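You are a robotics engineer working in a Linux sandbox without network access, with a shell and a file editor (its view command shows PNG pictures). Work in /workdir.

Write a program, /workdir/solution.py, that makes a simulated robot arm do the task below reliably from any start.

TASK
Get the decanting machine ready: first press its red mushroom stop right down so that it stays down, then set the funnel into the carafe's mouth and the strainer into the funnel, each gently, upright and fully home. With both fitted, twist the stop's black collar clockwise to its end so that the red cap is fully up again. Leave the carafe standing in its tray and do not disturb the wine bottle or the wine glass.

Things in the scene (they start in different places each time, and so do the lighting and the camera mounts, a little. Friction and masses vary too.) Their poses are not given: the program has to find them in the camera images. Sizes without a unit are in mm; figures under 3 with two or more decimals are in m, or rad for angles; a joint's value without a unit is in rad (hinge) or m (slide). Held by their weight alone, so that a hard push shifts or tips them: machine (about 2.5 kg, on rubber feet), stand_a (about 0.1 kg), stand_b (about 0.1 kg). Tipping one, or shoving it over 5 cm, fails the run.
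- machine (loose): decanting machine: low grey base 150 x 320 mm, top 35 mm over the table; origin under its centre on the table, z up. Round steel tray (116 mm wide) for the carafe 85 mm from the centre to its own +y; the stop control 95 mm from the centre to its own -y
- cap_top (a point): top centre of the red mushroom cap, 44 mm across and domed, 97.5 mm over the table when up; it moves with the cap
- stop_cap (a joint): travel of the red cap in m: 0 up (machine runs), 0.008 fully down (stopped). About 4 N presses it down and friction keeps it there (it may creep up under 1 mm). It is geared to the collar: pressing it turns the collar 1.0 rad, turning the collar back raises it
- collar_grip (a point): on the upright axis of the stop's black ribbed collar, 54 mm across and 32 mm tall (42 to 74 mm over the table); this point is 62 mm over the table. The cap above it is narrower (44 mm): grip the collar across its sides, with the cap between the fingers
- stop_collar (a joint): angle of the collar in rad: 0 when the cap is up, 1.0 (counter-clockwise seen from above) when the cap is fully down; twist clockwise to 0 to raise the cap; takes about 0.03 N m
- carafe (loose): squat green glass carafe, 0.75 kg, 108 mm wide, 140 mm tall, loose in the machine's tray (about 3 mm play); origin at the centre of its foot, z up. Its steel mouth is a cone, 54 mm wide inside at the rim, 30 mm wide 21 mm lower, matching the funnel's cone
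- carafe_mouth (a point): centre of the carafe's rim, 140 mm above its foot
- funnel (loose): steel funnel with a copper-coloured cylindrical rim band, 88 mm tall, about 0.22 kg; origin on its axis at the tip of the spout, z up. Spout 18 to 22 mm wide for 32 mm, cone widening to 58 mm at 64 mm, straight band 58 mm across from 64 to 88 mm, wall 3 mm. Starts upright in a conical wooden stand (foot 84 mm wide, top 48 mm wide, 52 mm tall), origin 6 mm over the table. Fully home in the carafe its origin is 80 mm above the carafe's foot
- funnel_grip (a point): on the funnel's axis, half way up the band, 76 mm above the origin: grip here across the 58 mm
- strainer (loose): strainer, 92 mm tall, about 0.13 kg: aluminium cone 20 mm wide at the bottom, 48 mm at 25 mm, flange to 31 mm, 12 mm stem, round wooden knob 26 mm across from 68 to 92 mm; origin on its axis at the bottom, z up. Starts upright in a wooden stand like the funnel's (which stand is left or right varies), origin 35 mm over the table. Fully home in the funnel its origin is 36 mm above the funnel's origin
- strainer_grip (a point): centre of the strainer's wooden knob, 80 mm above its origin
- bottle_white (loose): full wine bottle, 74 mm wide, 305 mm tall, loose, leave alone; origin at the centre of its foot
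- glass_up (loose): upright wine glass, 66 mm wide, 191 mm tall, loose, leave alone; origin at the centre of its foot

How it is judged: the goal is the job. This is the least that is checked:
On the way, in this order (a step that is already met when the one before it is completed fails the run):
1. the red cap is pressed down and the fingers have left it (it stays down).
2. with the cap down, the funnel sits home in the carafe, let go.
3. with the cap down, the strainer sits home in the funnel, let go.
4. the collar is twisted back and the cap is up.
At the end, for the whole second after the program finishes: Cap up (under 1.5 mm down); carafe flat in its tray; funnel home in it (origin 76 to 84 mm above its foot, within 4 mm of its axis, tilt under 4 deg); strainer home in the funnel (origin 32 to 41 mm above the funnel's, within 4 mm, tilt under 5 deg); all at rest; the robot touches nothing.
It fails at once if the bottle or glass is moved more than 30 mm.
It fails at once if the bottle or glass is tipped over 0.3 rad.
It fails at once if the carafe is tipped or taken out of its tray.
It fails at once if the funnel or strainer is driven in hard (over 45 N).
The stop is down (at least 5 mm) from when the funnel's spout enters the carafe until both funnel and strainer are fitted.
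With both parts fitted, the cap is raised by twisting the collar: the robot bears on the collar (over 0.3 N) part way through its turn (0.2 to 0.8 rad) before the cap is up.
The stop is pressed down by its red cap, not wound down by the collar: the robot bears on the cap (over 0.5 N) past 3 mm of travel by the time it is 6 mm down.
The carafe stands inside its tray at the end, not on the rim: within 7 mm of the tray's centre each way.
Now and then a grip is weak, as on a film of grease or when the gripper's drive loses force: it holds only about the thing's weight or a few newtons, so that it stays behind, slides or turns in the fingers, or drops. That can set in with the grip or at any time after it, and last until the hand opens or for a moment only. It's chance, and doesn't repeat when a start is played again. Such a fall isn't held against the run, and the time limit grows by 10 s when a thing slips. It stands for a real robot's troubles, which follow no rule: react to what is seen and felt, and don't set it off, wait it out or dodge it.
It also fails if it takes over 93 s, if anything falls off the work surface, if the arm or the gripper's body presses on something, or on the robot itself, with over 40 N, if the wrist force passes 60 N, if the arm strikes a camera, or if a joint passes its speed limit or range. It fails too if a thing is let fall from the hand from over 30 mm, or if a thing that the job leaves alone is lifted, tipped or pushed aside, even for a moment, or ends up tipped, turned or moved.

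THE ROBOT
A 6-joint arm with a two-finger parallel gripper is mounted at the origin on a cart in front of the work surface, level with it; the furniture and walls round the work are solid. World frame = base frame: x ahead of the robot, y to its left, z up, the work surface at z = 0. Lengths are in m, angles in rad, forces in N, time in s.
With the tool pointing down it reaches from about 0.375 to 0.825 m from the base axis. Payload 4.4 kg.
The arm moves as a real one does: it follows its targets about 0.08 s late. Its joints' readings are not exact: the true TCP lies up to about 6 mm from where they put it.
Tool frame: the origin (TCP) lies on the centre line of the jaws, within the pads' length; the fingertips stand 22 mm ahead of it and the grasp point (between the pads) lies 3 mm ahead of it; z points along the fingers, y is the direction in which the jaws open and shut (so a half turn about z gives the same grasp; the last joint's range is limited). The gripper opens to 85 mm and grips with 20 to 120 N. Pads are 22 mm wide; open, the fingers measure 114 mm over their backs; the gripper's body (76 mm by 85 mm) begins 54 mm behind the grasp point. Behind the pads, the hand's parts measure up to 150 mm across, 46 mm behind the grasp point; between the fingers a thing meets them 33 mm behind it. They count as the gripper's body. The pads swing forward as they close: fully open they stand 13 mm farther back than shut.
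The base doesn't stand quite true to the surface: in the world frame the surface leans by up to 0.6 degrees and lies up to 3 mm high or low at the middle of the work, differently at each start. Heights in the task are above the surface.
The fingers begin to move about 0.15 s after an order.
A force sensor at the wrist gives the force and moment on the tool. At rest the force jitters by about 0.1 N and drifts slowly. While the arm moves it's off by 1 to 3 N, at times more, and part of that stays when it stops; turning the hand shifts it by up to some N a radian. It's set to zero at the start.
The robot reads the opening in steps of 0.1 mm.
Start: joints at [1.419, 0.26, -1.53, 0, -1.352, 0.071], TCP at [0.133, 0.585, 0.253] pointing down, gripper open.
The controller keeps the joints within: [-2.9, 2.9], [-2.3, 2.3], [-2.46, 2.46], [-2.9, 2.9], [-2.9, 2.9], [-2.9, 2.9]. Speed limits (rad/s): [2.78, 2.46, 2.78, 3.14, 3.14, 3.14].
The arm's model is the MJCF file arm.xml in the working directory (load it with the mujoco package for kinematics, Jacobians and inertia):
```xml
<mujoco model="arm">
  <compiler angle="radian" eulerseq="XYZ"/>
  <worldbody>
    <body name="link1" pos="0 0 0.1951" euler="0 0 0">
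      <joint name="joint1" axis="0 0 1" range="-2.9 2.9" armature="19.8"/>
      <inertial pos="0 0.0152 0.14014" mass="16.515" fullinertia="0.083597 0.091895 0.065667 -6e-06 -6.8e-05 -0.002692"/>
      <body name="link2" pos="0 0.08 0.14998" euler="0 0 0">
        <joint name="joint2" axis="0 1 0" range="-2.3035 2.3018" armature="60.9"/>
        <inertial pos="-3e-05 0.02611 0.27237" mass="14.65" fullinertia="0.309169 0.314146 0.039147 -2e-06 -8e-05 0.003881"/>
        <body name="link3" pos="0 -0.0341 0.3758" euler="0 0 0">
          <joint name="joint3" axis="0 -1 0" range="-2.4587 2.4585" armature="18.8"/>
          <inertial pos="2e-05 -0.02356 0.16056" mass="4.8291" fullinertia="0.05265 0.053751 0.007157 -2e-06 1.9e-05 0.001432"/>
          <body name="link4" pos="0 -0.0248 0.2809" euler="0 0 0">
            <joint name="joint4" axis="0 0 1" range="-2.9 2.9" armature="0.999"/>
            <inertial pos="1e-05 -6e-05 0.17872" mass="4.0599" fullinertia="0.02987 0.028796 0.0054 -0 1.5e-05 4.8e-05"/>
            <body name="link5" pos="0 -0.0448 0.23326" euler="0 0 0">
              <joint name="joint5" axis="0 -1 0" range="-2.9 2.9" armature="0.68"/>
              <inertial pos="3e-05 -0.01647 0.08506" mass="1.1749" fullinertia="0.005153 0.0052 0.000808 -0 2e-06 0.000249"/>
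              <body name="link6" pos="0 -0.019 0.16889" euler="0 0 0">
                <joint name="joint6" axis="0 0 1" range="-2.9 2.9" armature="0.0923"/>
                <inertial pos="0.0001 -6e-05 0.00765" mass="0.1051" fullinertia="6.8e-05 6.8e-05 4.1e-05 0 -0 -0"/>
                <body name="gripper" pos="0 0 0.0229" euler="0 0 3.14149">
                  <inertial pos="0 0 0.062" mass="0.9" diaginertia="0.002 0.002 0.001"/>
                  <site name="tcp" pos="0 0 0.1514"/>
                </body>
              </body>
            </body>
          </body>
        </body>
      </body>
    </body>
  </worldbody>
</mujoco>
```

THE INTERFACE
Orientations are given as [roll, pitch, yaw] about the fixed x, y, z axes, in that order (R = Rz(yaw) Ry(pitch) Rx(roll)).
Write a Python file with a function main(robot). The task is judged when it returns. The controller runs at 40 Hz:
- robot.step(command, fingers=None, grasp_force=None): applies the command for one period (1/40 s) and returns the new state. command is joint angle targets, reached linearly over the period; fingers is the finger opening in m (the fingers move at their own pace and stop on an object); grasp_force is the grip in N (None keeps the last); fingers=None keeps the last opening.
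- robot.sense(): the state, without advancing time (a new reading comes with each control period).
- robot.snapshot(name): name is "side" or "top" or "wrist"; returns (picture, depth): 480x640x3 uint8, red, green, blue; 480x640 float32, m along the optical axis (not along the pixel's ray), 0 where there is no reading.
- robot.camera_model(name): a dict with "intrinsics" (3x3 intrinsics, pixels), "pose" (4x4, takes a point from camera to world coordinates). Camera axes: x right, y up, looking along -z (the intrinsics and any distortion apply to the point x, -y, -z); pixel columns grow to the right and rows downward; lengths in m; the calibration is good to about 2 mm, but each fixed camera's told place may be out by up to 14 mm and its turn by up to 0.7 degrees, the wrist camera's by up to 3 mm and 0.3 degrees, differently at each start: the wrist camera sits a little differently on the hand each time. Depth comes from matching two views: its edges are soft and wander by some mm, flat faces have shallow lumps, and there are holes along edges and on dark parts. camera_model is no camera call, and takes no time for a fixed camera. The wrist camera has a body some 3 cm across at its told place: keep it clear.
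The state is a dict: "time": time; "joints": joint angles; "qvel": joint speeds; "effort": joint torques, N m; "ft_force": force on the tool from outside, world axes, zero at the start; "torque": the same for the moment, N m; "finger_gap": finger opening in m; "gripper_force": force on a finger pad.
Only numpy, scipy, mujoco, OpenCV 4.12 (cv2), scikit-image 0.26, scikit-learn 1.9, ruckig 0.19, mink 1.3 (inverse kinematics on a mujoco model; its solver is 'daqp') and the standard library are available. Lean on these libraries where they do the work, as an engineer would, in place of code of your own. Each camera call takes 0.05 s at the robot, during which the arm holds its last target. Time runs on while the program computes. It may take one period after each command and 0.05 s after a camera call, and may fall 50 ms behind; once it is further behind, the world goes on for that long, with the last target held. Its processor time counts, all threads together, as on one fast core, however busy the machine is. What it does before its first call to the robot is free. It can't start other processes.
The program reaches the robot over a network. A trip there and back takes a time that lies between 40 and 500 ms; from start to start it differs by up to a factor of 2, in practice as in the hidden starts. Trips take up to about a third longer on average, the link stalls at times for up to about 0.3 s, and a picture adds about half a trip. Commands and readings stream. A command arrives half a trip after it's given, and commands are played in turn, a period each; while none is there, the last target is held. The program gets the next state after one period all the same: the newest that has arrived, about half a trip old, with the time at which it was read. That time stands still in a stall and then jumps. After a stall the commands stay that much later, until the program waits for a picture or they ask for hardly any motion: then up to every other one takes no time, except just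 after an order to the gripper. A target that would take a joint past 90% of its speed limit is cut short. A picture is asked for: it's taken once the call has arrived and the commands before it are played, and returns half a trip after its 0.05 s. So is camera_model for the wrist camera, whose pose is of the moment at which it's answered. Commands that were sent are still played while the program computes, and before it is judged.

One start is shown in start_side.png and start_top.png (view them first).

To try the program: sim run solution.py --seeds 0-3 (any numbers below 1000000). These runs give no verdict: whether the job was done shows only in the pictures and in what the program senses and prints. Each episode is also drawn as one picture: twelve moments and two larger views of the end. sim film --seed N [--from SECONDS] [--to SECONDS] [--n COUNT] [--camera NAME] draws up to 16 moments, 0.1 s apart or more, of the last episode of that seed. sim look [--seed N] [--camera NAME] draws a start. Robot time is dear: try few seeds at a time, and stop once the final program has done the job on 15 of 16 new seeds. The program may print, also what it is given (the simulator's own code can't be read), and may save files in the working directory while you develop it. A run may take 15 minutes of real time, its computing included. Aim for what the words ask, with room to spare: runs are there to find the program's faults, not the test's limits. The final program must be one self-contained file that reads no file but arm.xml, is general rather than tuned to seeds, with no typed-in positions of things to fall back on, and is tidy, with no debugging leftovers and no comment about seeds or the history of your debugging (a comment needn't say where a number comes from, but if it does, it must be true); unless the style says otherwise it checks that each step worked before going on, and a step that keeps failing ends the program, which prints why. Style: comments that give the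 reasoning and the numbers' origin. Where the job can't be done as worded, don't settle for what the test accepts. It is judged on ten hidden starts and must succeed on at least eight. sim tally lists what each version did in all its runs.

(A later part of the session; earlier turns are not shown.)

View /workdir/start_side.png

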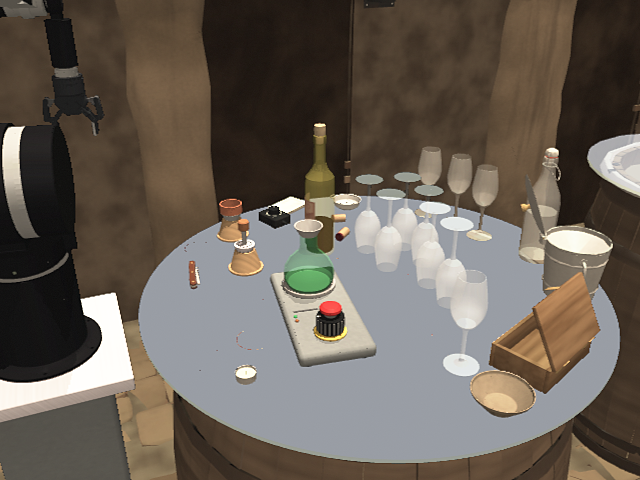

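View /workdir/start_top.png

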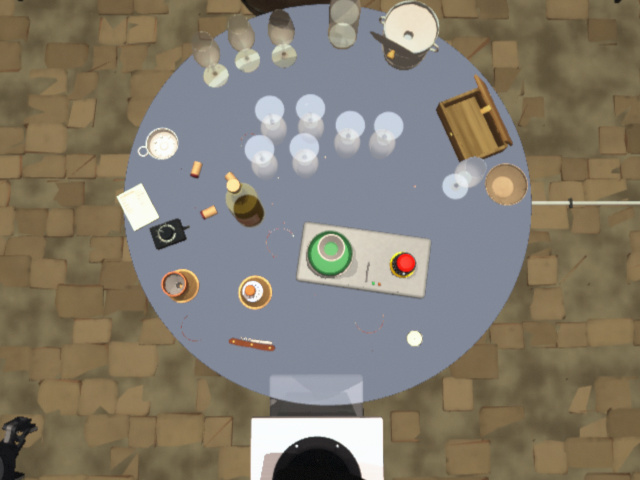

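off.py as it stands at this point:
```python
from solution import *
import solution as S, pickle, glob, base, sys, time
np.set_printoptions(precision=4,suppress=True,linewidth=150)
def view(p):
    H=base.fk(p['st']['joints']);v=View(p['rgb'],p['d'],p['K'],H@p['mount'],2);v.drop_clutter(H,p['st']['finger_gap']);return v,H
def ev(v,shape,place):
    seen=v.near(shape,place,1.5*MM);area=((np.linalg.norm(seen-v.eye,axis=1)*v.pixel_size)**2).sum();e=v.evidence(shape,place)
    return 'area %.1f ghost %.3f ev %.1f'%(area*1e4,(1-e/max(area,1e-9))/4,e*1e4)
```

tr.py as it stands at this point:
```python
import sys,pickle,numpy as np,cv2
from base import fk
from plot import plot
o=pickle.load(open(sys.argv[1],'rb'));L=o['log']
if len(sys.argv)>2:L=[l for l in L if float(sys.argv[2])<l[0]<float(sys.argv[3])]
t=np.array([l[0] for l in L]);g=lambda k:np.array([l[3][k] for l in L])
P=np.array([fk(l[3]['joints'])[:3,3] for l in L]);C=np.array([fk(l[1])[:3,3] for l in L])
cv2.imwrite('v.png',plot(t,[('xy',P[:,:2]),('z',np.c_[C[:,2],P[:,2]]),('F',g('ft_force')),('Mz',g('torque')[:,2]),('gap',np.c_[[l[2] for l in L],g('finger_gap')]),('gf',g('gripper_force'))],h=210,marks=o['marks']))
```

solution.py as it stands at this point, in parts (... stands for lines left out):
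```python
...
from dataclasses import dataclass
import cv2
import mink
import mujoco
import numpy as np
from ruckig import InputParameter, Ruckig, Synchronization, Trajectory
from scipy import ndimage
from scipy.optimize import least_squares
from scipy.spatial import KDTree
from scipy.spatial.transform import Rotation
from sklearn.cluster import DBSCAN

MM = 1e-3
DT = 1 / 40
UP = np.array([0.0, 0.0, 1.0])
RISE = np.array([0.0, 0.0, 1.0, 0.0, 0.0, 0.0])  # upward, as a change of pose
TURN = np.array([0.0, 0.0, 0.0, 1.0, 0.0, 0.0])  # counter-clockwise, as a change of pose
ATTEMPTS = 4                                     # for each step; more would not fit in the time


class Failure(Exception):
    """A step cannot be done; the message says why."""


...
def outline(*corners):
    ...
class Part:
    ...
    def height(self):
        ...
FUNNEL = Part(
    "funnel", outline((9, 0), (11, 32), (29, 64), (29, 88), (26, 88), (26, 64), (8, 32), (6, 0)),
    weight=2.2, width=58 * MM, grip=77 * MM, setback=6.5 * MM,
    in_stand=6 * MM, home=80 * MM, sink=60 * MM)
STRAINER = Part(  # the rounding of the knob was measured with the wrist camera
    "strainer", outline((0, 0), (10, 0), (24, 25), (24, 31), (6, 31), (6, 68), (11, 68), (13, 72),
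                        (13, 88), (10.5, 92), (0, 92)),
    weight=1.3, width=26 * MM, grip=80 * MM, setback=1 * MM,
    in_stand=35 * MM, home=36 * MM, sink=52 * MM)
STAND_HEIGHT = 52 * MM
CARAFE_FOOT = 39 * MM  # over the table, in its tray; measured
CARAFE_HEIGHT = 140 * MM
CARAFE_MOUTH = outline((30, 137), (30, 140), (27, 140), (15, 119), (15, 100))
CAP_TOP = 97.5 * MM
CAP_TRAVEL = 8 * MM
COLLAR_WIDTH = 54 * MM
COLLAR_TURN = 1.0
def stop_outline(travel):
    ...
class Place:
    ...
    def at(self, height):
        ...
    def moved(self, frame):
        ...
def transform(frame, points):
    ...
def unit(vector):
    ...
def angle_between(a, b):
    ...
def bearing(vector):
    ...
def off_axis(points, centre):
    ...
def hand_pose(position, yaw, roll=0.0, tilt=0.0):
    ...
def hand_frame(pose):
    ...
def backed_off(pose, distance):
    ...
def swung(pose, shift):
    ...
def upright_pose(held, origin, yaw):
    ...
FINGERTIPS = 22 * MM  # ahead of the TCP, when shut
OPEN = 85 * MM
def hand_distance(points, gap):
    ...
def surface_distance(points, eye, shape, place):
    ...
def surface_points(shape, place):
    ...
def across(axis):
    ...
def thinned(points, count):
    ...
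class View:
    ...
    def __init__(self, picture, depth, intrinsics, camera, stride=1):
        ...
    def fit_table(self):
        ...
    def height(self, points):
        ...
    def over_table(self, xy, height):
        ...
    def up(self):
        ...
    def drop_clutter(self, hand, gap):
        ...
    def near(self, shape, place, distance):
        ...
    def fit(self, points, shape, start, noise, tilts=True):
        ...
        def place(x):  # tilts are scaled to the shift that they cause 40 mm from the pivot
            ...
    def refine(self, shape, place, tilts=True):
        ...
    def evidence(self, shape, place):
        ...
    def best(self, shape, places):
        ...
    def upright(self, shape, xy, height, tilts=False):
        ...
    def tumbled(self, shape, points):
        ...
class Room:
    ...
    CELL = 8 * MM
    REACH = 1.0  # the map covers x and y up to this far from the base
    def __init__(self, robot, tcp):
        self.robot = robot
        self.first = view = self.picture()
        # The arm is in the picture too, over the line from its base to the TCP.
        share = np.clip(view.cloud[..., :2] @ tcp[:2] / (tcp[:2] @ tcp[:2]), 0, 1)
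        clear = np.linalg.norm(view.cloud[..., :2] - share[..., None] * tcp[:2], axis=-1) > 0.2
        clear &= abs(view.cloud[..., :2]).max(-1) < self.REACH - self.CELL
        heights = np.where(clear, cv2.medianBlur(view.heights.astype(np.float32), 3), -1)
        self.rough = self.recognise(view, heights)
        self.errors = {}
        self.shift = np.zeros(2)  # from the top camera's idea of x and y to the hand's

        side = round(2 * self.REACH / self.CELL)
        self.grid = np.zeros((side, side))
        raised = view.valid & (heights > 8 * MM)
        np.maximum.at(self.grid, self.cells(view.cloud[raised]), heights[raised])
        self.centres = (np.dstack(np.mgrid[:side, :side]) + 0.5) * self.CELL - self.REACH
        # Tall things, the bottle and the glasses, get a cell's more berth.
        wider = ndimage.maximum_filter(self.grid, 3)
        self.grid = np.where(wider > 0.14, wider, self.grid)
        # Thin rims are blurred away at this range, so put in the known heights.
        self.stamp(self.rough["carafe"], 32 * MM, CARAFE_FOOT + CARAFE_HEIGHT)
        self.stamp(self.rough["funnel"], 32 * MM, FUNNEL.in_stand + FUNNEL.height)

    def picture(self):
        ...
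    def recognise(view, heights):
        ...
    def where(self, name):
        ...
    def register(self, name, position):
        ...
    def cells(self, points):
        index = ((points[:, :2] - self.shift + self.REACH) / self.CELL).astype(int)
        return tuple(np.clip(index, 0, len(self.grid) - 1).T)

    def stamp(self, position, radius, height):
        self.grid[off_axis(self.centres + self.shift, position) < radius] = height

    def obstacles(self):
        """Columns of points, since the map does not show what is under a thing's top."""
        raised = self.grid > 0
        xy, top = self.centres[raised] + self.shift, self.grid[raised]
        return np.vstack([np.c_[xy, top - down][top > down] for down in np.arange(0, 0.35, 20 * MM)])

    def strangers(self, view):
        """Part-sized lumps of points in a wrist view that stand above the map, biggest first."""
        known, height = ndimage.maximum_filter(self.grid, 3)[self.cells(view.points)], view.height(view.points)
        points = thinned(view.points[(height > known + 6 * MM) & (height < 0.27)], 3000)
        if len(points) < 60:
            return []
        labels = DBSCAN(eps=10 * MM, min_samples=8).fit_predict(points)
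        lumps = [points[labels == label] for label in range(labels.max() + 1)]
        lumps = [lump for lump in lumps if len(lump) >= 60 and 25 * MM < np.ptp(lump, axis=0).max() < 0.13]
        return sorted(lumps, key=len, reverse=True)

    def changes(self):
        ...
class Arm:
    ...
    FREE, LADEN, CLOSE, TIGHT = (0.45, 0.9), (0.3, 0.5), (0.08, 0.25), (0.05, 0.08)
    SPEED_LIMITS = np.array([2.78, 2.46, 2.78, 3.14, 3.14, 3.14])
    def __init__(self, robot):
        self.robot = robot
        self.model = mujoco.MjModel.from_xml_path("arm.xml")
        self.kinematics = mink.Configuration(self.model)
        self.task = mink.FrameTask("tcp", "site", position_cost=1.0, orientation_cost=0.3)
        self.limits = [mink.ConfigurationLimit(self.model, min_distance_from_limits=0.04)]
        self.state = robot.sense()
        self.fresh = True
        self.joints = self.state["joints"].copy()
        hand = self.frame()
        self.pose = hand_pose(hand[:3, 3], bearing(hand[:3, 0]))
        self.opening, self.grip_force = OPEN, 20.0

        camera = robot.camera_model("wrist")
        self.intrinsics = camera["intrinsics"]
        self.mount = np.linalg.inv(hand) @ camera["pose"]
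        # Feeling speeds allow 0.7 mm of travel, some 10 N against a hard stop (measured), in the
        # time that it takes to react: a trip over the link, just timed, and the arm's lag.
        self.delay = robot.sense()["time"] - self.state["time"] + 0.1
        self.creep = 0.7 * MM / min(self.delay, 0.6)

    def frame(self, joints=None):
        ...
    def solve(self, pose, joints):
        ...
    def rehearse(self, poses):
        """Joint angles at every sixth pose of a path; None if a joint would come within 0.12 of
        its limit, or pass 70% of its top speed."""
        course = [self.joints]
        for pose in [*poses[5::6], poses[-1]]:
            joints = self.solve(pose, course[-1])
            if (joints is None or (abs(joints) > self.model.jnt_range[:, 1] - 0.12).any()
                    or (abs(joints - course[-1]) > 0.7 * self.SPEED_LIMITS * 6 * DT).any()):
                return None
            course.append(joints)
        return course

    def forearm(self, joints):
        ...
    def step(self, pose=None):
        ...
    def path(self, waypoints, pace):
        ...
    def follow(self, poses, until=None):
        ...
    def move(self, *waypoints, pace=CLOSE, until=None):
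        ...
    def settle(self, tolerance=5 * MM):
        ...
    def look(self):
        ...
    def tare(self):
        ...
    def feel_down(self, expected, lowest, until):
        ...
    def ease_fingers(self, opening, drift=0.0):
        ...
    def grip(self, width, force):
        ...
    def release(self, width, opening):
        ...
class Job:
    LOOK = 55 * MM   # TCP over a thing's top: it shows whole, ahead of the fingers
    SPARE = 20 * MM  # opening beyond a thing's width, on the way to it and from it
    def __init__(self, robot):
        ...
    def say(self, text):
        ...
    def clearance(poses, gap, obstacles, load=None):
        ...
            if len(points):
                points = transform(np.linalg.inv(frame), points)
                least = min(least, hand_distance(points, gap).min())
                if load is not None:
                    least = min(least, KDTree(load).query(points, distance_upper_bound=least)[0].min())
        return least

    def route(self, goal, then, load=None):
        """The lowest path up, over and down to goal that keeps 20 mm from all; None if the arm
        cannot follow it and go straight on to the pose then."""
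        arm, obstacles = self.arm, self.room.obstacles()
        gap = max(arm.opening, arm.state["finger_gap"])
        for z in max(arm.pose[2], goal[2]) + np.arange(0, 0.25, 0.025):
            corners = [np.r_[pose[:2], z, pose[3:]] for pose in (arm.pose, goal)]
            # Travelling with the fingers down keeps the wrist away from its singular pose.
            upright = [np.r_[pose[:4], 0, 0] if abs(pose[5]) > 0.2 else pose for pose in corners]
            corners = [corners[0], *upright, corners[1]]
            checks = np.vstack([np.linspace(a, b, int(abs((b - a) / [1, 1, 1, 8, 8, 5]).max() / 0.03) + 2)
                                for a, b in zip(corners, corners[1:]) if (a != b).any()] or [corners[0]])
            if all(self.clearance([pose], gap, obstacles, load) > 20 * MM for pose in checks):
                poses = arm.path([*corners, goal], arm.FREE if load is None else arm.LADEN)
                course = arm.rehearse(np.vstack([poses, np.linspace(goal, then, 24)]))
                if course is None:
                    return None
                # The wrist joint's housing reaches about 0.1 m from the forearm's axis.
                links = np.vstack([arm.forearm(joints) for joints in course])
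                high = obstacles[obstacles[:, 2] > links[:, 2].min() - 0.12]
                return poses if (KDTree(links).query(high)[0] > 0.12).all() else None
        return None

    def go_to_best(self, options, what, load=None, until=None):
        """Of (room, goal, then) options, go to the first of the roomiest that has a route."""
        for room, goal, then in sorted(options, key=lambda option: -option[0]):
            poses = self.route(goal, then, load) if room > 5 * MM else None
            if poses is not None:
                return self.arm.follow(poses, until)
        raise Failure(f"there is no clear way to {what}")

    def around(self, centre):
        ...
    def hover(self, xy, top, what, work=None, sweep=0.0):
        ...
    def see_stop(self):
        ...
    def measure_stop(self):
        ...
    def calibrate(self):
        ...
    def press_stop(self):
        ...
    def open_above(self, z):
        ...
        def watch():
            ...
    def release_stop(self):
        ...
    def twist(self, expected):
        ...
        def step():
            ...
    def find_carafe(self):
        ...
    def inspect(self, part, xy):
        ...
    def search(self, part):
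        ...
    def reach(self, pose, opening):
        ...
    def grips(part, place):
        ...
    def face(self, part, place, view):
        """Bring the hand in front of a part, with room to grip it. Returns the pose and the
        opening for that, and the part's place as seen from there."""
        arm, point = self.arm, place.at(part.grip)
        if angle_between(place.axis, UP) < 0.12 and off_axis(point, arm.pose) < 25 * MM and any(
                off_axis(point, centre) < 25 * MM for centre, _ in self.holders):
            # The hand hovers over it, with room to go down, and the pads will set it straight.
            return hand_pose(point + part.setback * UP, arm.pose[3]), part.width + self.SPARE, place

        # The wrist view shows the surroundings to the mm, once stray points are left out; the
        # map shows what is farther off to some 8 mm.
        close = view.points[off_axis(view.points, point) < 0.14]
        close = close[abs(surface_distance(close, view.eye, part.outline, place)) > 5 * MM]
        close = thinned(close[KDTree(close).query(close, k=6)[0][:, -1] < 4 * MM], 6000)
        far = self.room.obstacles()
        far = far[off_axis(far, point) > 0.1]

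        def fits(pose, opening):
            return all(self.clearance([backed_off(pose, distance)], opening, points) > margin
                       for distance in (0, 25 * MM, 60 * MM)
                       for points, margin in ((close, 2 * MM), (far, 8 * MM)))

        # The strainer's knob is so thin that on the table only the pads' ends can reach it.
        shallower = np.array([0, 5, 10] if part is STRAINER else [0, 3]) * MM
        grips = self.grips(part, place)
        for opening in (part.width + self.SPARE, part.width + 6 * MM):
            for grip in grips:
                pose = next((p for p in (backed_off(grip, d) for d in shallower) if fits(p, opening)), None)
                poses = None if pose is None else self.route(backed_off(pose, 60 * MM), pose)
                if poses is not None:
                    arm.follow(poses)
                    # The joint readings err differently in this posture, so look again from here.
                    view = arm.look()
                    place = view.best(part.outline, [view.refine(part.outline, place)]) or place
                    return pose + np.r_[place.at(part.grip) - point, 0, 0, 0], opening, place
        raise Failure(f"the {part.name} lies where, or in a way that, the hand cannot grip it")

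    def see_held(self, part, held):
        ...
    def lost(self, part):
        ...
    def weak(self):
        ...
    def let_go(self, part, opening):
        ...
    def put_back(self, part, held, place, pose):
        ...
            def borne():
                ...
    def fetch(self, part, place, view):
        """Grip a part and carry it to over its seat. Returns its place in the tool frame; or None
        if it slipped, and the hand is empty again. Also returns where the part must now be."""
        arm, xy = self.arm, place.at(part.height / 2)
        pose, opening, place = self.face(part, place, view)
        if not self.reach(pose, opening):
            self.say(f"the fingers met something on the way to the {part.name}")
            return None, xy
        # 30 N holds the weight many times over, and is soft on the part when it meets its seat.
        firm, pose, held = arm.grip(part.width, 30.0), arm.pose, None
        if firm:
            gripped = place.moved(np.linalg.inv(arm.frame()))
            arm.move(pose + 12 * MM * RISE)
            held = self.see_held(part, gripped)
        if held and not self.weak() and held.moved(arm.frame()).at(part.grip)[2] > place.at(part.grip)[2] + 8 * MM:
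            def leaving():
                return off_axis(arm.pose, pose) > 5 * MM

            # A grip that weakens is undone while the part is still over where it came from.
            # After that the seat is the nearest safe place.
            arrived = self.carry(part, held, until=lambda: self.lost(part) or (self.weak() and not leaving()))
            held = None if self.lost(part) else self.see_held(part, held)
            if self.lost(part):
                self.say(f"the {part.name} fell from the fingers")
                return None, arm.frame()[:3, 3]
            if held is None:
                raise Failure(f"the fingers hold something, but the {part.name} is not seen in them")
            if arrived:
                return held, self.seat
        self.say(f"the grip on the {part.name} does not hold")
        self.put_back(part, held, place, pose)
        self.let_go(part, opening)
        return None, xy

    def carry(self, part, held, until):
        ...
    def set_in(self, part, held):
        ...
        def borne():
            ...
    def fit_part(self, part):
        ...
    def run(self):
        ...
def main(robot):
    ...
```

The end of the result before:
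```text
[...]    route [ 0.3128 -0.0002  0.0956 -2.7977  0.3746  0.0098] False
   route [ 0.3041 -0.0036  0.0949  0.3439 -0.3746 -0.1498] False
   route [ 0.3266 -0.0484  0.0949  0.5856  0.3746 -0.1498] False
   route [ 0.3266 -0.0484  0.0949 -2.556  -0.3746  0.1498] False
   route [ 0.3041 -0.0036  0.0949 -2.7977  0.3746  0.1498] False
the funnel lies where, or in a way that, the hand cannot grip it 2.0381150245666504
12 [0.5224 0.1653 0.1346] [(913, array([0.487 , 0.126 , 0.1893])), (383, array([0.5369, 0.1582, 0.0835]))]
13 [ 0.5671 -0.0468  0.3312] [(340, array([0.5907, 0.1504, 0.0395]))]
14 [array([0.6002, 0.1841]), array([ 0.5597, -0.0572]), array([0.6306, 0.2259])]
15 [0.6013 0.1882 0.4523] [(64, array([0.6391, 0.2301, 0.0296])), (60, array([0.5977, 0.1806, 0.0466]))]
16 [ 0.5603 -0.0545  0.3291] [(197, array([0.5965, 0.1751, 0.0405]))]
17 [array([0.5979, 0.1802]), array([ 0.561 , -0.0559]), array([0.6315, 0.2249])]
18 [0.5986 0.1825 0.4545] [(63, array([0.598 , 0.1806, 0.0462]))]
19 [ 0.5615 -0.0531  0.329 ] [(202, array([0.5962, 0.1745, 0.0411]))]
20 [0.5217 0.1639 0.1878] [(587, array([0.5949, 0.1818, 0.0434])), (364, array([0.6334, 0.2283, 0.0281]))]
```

```bash
cd /workdir; python - <<'E'
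s=open('solution.py').read()
def rep(a,b):
    global s
    assert s.count(a)==1,(s.count(a),a)
    s=s.replace(a,b)
def between(a,b,new):
    global s
    s=s[:s.index(a)]+new+s[s.index(b):]
between("        # Tall things, the bottle","        # Thin rims are blurred","")
between("    def obstacles(","    def strangers(",'''    def obstacles(self):
        """Columns of points, since the map does not show what is under a thing's top. Tall
        things, such as the bottle and the glasses, are made a cell wider for safety."""
        wider = ndimage.maximum_filter(self.grid, 3)
        grid = np.where(wider > 0.14, wider, self.grid)
        xy, top = self.centres[grid > 0] + self.shift, grid[grid > 0]
        return np.vstack([np.c_[xy, top - down][top > down] for down in np.arange(0, 0.35, 20 * MM)])

''')
rep("DBSCAN(eps=10 * MM, min_samples=8)","DBSCAN(eps=30 * MM, min_samples=20)")
rep("(height < 0.27)], 3000)","(height < 0.27)], 2000)")
rep("np.ptp(lump, axis=0).max() < 0.13","np.ptp(lump, axis=0).max() < 0.16")
rep("min_distance_from_limits=0.04","min_distance_from_limits=0.03")
rep("come within 0.12 of","come within 0.07 of");rep("[:, 1] - 0.12)","[:, 1] - 0.07)")
between("    def route(","    def go_to_best(",'''    def route(self, goal, then, load=None):
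        """The lowest path up, over and down to goal that keeps 20 mm from all; None if the arm
        cannot follow it and go straight on to the pose then."""
        arm, obstacles = self.arm, self.room.obstacles()
        gap = max(arm.opening, arm.state["finger_gap"])
        # Failing the direct way, travelling with the fingers down avoids the wrist's singular pose.
        for fingers_down in (False, True):
            for z in max(arm.pose[2], goal[2]) + np.arange(0, 0.25, 0.025):
                corners = [np.r_[pose[:2], z, pose[3:]] for pose in (arm.pose, goal)]
                if fingers_down:
                    corners[1:1] = [np.r_[pose[:4], 0, 0] for pose in corners]
                # A check at least every 30 mm, 0.24 rad of yaw and 0.12 rad of lean.
                checks = [pose for a, b in zip(corners, corners[1:]) for pose in
                          np.linspace(a, b, int(abs((b - a) / [1, 1, 1, 8, 4, 4]).max() / 0.03) + 2)]
                if all(self.clearance([pose], gap, obstacles, load) > 20 * MM for pose in checks):
                    poses = arm.path([*corners, goal], arm.FREE if load is None else arm.LADEN)
                    course = arm.rehearse(np.vstack([poses, np.linspace(goal, then, 24)]))
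                    if course is not None:
                        # The wrist joint's housing reaches about 0.1 m from the forearm's axis.
                        forearm = np.vstack([arm.forearm(joints) for joints in course])
                        high = obstacles[obstacles[:, 2] > forearm[:, 2].min() - 0.12]
                        if (KDTree(forearm).query(high)[0] > 0.12).all():
                            return poses
                    break
        return None

''')
open('solution.py','w').write(s)
E
python t5.py 220882782:-3:f 220882782:-1:f 220857395:-1:f 221037829:-1:f 221333782:-1:s 221333782:13:s 221318653:-4:f 221105961:-4:f | tail -40
```

```text
  path s 2.7750000000000004
   [ 0.4537  0.1128  0.0388  1.7035 -0.      0.5775] 0.078 slant 40.10809591730571 0.14651942253112793
220882782:-1:f Place(origin=array([0.463, 0.04 , 0.013]), axis=array([-0.1108,  0.9519,  0.2857])) 0.47928476333618164
   area 24.5 ghost 0.000 ev 24.5
   route [ 0.4512  0.1414  0.0951  1.6867 -0.      0.441 ] True
  path s 2.15
   [ 0.4542  0.1159  0.0408  1.6867 -0.      0.441 ] 0.078 slant 48.17852904904652 0.22590398788452148
220857395:-1:f Place(origin=array([0.4984, 0.0476, 0.0055]), axis=array([ 0.0528, -0.3815,  0.9228])) 0.383974552154541
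   area 18.8 ghost 0.000 ev 18.8
   route [ 0.5035  0.0106  0.1427  1.7084 -0.     -0.1154] True
  path s 2.6500000000000004
   [ 0.5026  0.0174  0.0831  1.7084 -0.     -0.1154] 0.078 slant 16.04301935181911 0.19105315208435059
221037829:-1:f Place(origin=array([0.5969, 0.1298, 0.0107]), axis=array([-0.9278, -0.2323,  0.2918])) 0.47086071968078613
   area 28.1 ghost 0.000 ev 28.1
the funnel lies where, or in a way that, the hand cannot grip it 0.3654451370239258
221333782:-1:s Place(origin=array([0.592 , 0.1675, 0.0334]), axis=array([ 0.5609,  0.8041, -0.1972])) 0.47678565979003906
   area 23.7 ghost 0.000 ev 23.7
   route [0.6779 0.2508 0.0657 0.8802 0.3846 0.6652] False
   route [0.6717 0.2428 0.0665 0.8802 0.3846 0.5252] False
   route [ 0.6779  0.2508  0.0657 -2.2614 -0.3846 -0.6652] False
   route [0.6704 0.2363 0.0743 0.8802 0.3846 0.3852] False
   route [ 0.6717  0.2428  0.0665 -2.2614 -0.3846 -0.5252] False
   route [ 0.6729  0.2367  0.0786 -2.2614 -0.3846 -0.3852] False
the strainer lies where, or in a way that, the hand cannot grip it 1.0730688571929932
221333782:13:s Place(origin=array([0.5835, 0.1472, 0.0064]), axis=array([0.383 , 0.3254, 0.8645])) 0.30039358139038086
   area 22.6 ghost 0.000 ev 22.6
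   route [0.6375 0.1931 0.1283 1.4171 0.3633 0.39  ] True
  path s 3.0500000000000003
   [0.6145 0.1736 0.0764 1.4171 0.3633 0.39  ] 0.046 slant 0.0006451377164954821 0.30601954460144043
221318653:-4:f Place(origin=array([0.4515, 0.1591, 0.007 ]), axis=array([-0.0281, -0.017 ,  0.9995])) 0.10073685646057129
   area 27.5 ghost 0.000 ev 27.5
   [0.4493 0.1578 0.0905 0.3462 0.     0.    ] 0.078 slant 1.8834270250386547 0.0002541542053222656
221105961:-4:f Place(origin=array([ 0.2558, -0.0559,  0.0112]), axis=array([0.8548, 0.4283, 0.2931])) 0.5371475219726562
   area 26.3 ghost 0.000 ev 26.3
   route [ 0.3684  0.0006  0.0794  0.4645 -0.      0.8534] False
   route [ 0.3605 -0.0034  0.084   0.4645 -0.      0.7134] False
   route [ 0.3664 -0.0005  0.0774 -2.6771  0.     -0.8534] False
   route [ 0.3538 -0.0067  0.0896  0.4645 -0.      0.5734] True
  path s 1.5250000000000001
   [ 0.3248 -0.0213  0.0392  0.4645 -0.      0.5734] 0.078 slant 40.099811962306454 0.3674948215484619
```

```bash
cd /workdir; python - <<'E'
s=open('solution.py').read()
def rep(a,b):
    global s
    assert s.count(a)==1,(s.count(a),a)
    s=s.replace(a,b)
def between(a,b,new):
    global s
    s=s[:s.index(a)]+new+s[s.index(b):]
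between("        # The wrist view shows the surroundings","        # The strainer's knob is so thin",'''        # The wrist view shows the surroundings to the mm, once stray points are left out. The map
        # adds, to some 8 mm, what is farther off or too high for that view.
        close = view.points[off_axis(view.points, point) < 0.14]
        close = close[abs(surface_distance(close, view.eye, part.outline, place)) > 5 * MM]
        close = thinned(close[KDTree(close).query(close, k=6)[0][:, -1] < 4 * MM], 6000)
        far = self.room.obstacles()
        far = far[(off_axis(far, point) > 0.1) | (far[:, 2] > point[2] + 50 * MM)]

        def fits(pose, opening):
            way_in = [backed_off(pose, distance) for distance in (0, 25 * MM, 60 * MM)]
            overhead = [p + rise * RISE for p in way_in[::2] for rise in (0.05, 0.1, 0.15, 0.2)]
            return (all(self.clearance([p], opening, close) > 1.5 * MM for p in way_in)
                    and all(self.clearance([p], opening, far) > 6 * MM for p in way_in + overhead))

''')
rep('''                    place = view.best(part.outline, [view.refine(part.outline, place)]) or place
                    return pose + np.r_[place.at(part.grip) - point, 0, 0, 0], opening, place
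''','''                    place = view.best(part.outline, [view.refine(part.outline, place)])
                    return place and (pose + np.r_[place.at(part.grip) - point, 0, 0, 0], opening, place)
''')
rep("and the part's place as seen from there.\"\"\"","and the part's place as seen from there; None if it has rolled on.\"\"\"")
rep('''        pose, opening, place = self.face(part, place, view)
''','''        plan = self.face(part, place, view)
        if plan is None:
            return None, xy
        pose, opening, place = plan
''')
rep("ATTEMPTS = 4 ","ATTEMPTS = 5 ")
open('solution.py','w').write(s)
E
python t5.py 220882782:-3:f 220857395:-1:f 221037829:-1:f 221333782:-1:s | tail -40; cat solution.py wrap.py > dev.py; sim run dev.py --seeds 30-37 | grep -v drawn
```

```text
220882782:-3:f Place(origin=array([0.4639, 0.0362, 0.0111]), axis=array([-0.1267,  0.9489,  0.2891])) 0.45462942123413086
   area 24.9 ghost 0.000 ev 24.9
   route [ 0.4493  0.1452  0.0891  1.7035 -0.      0.5775] True
  path s 2.7750000000000004
   [ 0.4537  0.1128  0.0388  1.7035 -0.      0.5775] 0.078 slant 40.10809591730571 0.15957164764404297
220857395:-1:f Place(origin=array([0.4984, 0.0476, 0.0055]), axis=array([ 0.0528, -0.3815,  0.9228])) 0.38660669326782227
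   area 18.8 ghost 0.000 ev 18.8
   route [ 0.5023  0.0199  0.1461 -1.4332  0.     -0.0246] True
  path s 2.325
   [ 0.5025  0.0184  0.0861 -1.4332  0.     -0.0246] 0.078 slant 24.064428482359737 0.24805021286010742
221037829:-1:f Place(origin=array([0.5969, 0.1298, 0.0107]), axis=array([-0.9278, -0.2323,  0.2918])) 0.48394060134887695
   area 28.1 ghost 0.000 ev 28.1
   route [ 0.492   0.0859  0.0882  0.1251  0.3747 -0.5519] True
  path s 1.85
   [ 0.5209  0.1084  0.0407  0.1251  0.3747 -0.5519] 0.064 slant 40.11877022283931 0.3771476745605469
221333782:-1:s Place(origin=array([0.592 , 0.1675, 0.0334]), axis=array([ 0.5609,  0.8041, -0.1972])) 0.4724161624908447
   area 23.7 ghost 0.000 ev 23.7
the strainer lies where, or in a way that, the hand cannot grip it 0.40000367164611816
seed 30: ran (1.94 s, 0.47 s of it while the program computed)
  peaks (forces smoothed over 0.04 s; joint_speed as a share of its limit): {'wrist_N': 0.03, 'joint_speed': 0.0}
  printed:
    Stopped: there is no clear way to the stop.
    data/r_221568668.pkl
seed 31: ran (1.94 s, 0.49 s of it while the program computed)
  peaks (forces smoothed over 0.04 s; joint_speed as a share of its limit): {'wrist_N': 0.03, 'joint_speed': 0.0}
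  printed:
    Stopped: there is no clear way to the stop.
    data/r_221568951.pkl
seed 32: ran (1.92 s, 0.43 s of it while the program computed)
  peaks (forces smoothed over 0.04 s; joint_speed as a share of its limit): {'wrist_N': 0.09, 'joint_speed': 0.0}
  printed:
    Stopped: there is no clear way to the stop.
    data/r_221568782.pkl
seed 33: ran (1.97 s, 0.45 s of it while the program computed)
  peaks (forces smoothed over 0.04 s; joint_speed as a share of its limit): {'wrist_N': 0.03, 'joint_speed': 0.0}
  printed:
    Stopped: there is no clear way to the stop.
    data/r_221568727.pkl
seed 34: ran (1.93 s, 0.48 s of it while the program computed)
  peaks (forces smoothed over 0.04 s; joint_speed as a share of its limit): {'wrist_N': 0.03, 'joint_speed': 0.0}
  printed:
    Stopped: there is no clear way to the stop.
    data/r_221581795.pkl
seed 35: ran (1.93 s, 0.48 s of it while the program computed)
  peaks (forces smoothed over 0.04 s; joint_speed as a share of its limit): {'wrist_N': 0.04, 'joint_speed': 0.0}
  printed:
    Stopped: there is no clear way to the stop.
    data/r_221580450.pkl
seed 36: ran (1.97 s, 0.47 s of it while the program computed)
  peaks (forces smoothed over 0.04 s; joint_speed as a share of its limit): {'wrist_N': 0.03, 'joint_speed': 0.0}
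  printed:
    Stopped: there is no clear way to the stop.
    data/r_221581100.pkl
seed 37: ran (1.92 s, 0.41 s of it while the program computed)
  peaks (forces smoothed over 0.04 s; joint_speed as a share of its limit): {'wrist_N': 0.03, 'joint_speed': 0.0}
  printed:
    Stopped: there is no clear way to the stop.
    data/r_221582736.pkl
8 run
```

```bash
cd /workdir; sed -i 's/np.linspace(goal, then, 24)/np.linspace(goal, then, 60)/' solution.py; cat > t8.py <<'E'
from off import *
class F:
    def __init__(s,o):s.o=o;s.t=0;s.q=o['q']
    def sense(s):return dict(time=s.t,joints=s.q,finger_gap=.085,qvel=np.zeros(6))
    def step(s,q,f,g):s.t+=DT;s.q=q;return s.sense()
    def snapshot(s,n):return s.o[n][:2]
    def camera_model(s,n):return s.o[n][2]
for f in sorted(glob.glob('data/p0_*')):
    r=F(pickle.load(open(f,'rb')));j=Job(r);out=[]
    for n,top,kw in (('stop',.0975,dict(sweep=1.6)),('carafe',.179,{}),('funnel',.094,dict(work=.083)),('strainer',.127,dict(work=.115)),('stop',.0975,dict(work=.076,sweep=1.2))):
        t=r.t;j.hover(j.room.where(n),top,n,**kw);out.append('%s %.1fs yaw %.1f'%(n,r.t-t,j.arm.pose[3]-bearing(j.arm.pose)))
    print(out)
E
python t8.py && cat solution.py wrap.py > dev.py && sim run dev.py --seeds 30-37 | grep -v drawn
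```

```text
['stop 3.0s yaw 0.8', 'carafe 1.6s yaw 0.0', 'funnel 1.6s yaw 0.0', 'strainer 1.5s yaw -0.0', 'stop 2.8s yaw 1.6']
['stop 3.1s yaw 0.8', 'carafe 1.6s yaw 0.0', 'funnel 2.2s yaw 0.0', 'strainer 1.4s yaw 0.0', 'stop 2.5s yaw 0.6']
['stop 3.1s yaw 0.8', 'carafe 1.6s yaw -0.0', 'funnel 2.2s yaw 0.0', 'strainer 1.6s yaw -0.5', 'stop 2.4s yaw -0.9']
['stop 3.1s yaw 0.8', 'carafe 1.6s yaw 0.0', 'funnel 2.1s yaw 0.0', 'strainer 1.3s yaw 0.0', 'stop 2.5s yaw -0.4']
['stop 3.1s yaw 0.8', 'carafe 1.6s yaw 0.0', 'funnel 1.7s yaw -1.0', 'strainer 1.9s yaw -0.0', 'stop 2.6s yaw 0.6']
['stop 3.0s yaw 0.8', 'carafe 1.6s yaw 0.0', 'funnel 2.1s yaw 0.0', 'strainer 1.4s yaw -0.0', 'stop 2.4s yaw 0.1']
['stop 3.1s yaw 0.8', 'carafe 1.6s yaw -0.0', 'funnel 2.2s yaw 0.0', 'strainer 1.5s yaw 0.5', 'stop 2.4s yaw 1.6']
['stop 3.0s yaw 0.8', 'carafe 1.6s yaw 0.0', 'funnel 1.6s yaw -1.0', 'strainer 1.9s yaw -0.0', 'stop 2.8s yaw 2.1']
seed 30: ran (54.13 s, 0.84 s of it while the program computed)
  peaks (forces smoothed over 0.04 s; joint_speed as a share of its limit): {'wrist_N': 24.17, 'joint_speed': 0.5}
  printed:
      9.8 s  stop pressed: the cap is 8.0 mm down
     28.0 s  funnel home: -0.0 mm, leaning 0.8 deg
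     42.5 s  strainer home: +0.5 mm, leaning 1.2 deg
     52.7 s  stop released: the cap is 0.0 mm down
    The decanting machine is ready.
    data/r_221787470.pkl
seed 31: ran (55.76 s, 0.97 s of it while the program computed)
  peaks (forces smoothed over 0.04 s; joint_speed as a share of its limit): {'wrist_N': 25.34, 'joint_speed': 0.52}
  printed:
     11.0 s  stop pressed: the cap is 8.0 mm down
     27.8 s  funnel home: +0.3 mm, leaning 1.3 deg
     43.2 s  strainer home: +0.1 mm, leaning 1.7 deg
     54.4 s  stop released: the cap is 0.1 mm down
    The decanting machine is ready.
    data/r_221800309.pkl
seed 32: ran (56.03 s, 0.82 s of it while the program computed)
  peaks (forces smoothed over 0.04 s; joint_speed as a share of its limit): {'wrist_N': 23.2, 'joint_speed': 0.49}
  printed:
     11.1 s  stop pressed: the cap is 8.1 mm down
     29.4 s  funnel home: +0.0 mm, leaning 0.8 deg
     44.3 s  strainer home: +0.3 mm, leaning 0.8 deg
     54.6 s  stop released: the cap is 0.1 mm down
    The decanting machine is ready.
    data/r_221780075.pkl
seed 33: ran (56.13 s, 0.87 s of it while the program computed)
  peaks (forces smoothed over 0.04 s; joint_speed as a share of its limit): {'wrist_N': 21.0, 'joint_speed': 0.49}
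  printed:
     10.3 s  stop pressed: the cap is 8.1 mm down
     27.9 s  funnel home: -0.1 mm, leaning 0.7 deg
     43.5 s  strainer home: +0.4 mm, leaning 0.7 deg
     54.7 s  stop released: the cap is 0.0 mm down
    The decanting machine is ready.
    data/r_221790105.pkl
seed 34: ran (53.53 s, 0.67 s of it while the program computed)
  peaks (forces smoothed over 0.04 s; joint_speed as a share of its limit): {'wrist_N': 22.05, 'joint_speed': 0.52}
  printed:
      9.8 s  stop pressed: the cap is 8.1 mm down
     27.2 s  funnel home: +0.6 mm, leaning 0.4 deg
     41.5 s  strainer home: +0.3 mm, leaning 0.3 deg
     52.1 s  stop released: the cap is 0.1 mm down
    The decanting machine is ready.
    data/r_221970869.pkl
seed 35: ran (61.1 s, 1.05 s of it while the program computed)
  peaks (forces smoothed over 0.04 s; joint_speed as a share of its limit): {'wrist_N': 21.13, 'joint_speed': 0.51}
  printed:
      9.3 s  stop pressed: the cap is 8.0 mm down
     26.8 s  funnel home: +0.7 mm, leaning 0.4 deg
     33.1 s  the grip on the strainer does not hold
     36.0 s  the strainer is at [0.51  0.174 0.038], leaning 1 deg
     48.5 s  strainer home: +0.5 mm, leaning 0.2 deg
     59.7 s  stop released: the cap is 0.0 mm down
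    The decanting machine is ready.
    data/r_222022165.pkl
seed 36: ran (54.86 s, 0.74 s of it while the program computed)
  peaks (forces smoothed over 0.04 s; joint_speed as a share of its limit): {'wrist_N': 24.7, 'joint_speed': 0.58}
  printed:
     10.0 s  stop pressed: the cap is 8.1 mm down
     27.0 s  funnel home: +0.5 mm, leaning 1.0 deg
     43.0 s  strainer home: +0.1 mm, leaning 0.3 deg
     53.4 s  stop released: the cap is 0.0 mm down
    The decanting machine is ready.
    data/r_221976275.pkl
seed 37: ran (55.19 s, 0.93 s of it while the program computed)
  peaks (forces smoothed over 0.04 s; joint_speed as a share of its limit): {'wrist_N': 33.56, 'joint_speed': 0.47}
  printed:
     10.7 s  stop pressed: the cap is 7.9 mm down
     28.6 s  funnel home: +0.6 mm, leaning 0.8 deg
     43.4 s  strainer home: +0.2 mm, leaning 0.4 deg
     53.8 s  stop released: the cap is 0.0 mm down
    The decanting machine is ready.
    data/r_221975821.pkl
8 run
```

```bash
cd /workdir; cat > ph.py <<'E'
import sys,pickle,glob,numpy as np
for f in sys.argv[1:]:
    o=pickle.load(open(f,'rb'));L=o['log'];m=o['marks'];t=np.array([l[0] for l in L]);F=np.array([l[3]['ft_force'] for l in L]);out=[]
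    for (n,a),(_,b) in zip(m,m[1:]+[('',999)]):
        k=(t>=a+.1)&(t<b+.1)
        if k.any() and n in('press_stop','grip','set_in','twist','let_go','put_back','reach') and np.linalg.norm(F[k],axis=1).max()>4:out.append('%s %.0f/%.0f'%(n,abs(F[k,2]).max(),np.linalg.norm(F[k,:2],axis=1).max()))
    print(f[7:16],', '.join(out))
E
python ph.py $(ls data/r_* | tail -8); python tr.py data/r_221975821.pkl 44 55; cp v.png v3.png; python tr.py data/r_222022165.pkl 28 42
```

View /workdir/v3.png

View /workdir/v.png

```text
221780075 press_stop 22/7, grip 12/1, set_in 7/3, let_go 7/3, set_in 8/2, let_go 8/1, twist 17/18
221787470 press_stop 24/6, grip 13/1, set_in 10/2, let_go 10/2, twist 19/9
221790105 press_stop 20/6, grip 13/1, set_in 4/3, let_go 5/4, set_in 5/2, let_go 6/2, twist 13/8
221800309 press_stop 25/6, grip 14/2, set_in 4/3, let_go 4/3, twist 19/9
221970869 press_stop 22/8, grip 14/1, set_in 7/3, let_go 7/3, set_in 7/2, let_go 7/2, twist 14/8
221975821 press_stop 33/8, grip 12/1, set_in 5/3, let_go 5/3, set_in 6/3, let_go 6/3, twist 14/8
221976275 press_stop 22/6, grip 12/1, set_in 7/2, let_go 7/2, twist 19/17
222022165 press_stop 14/3, grip 17/1, set_in 7/2, let_go 7/3, let_go 3/3, set_in 4/2, let_go 4/3, twist 18/13
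```

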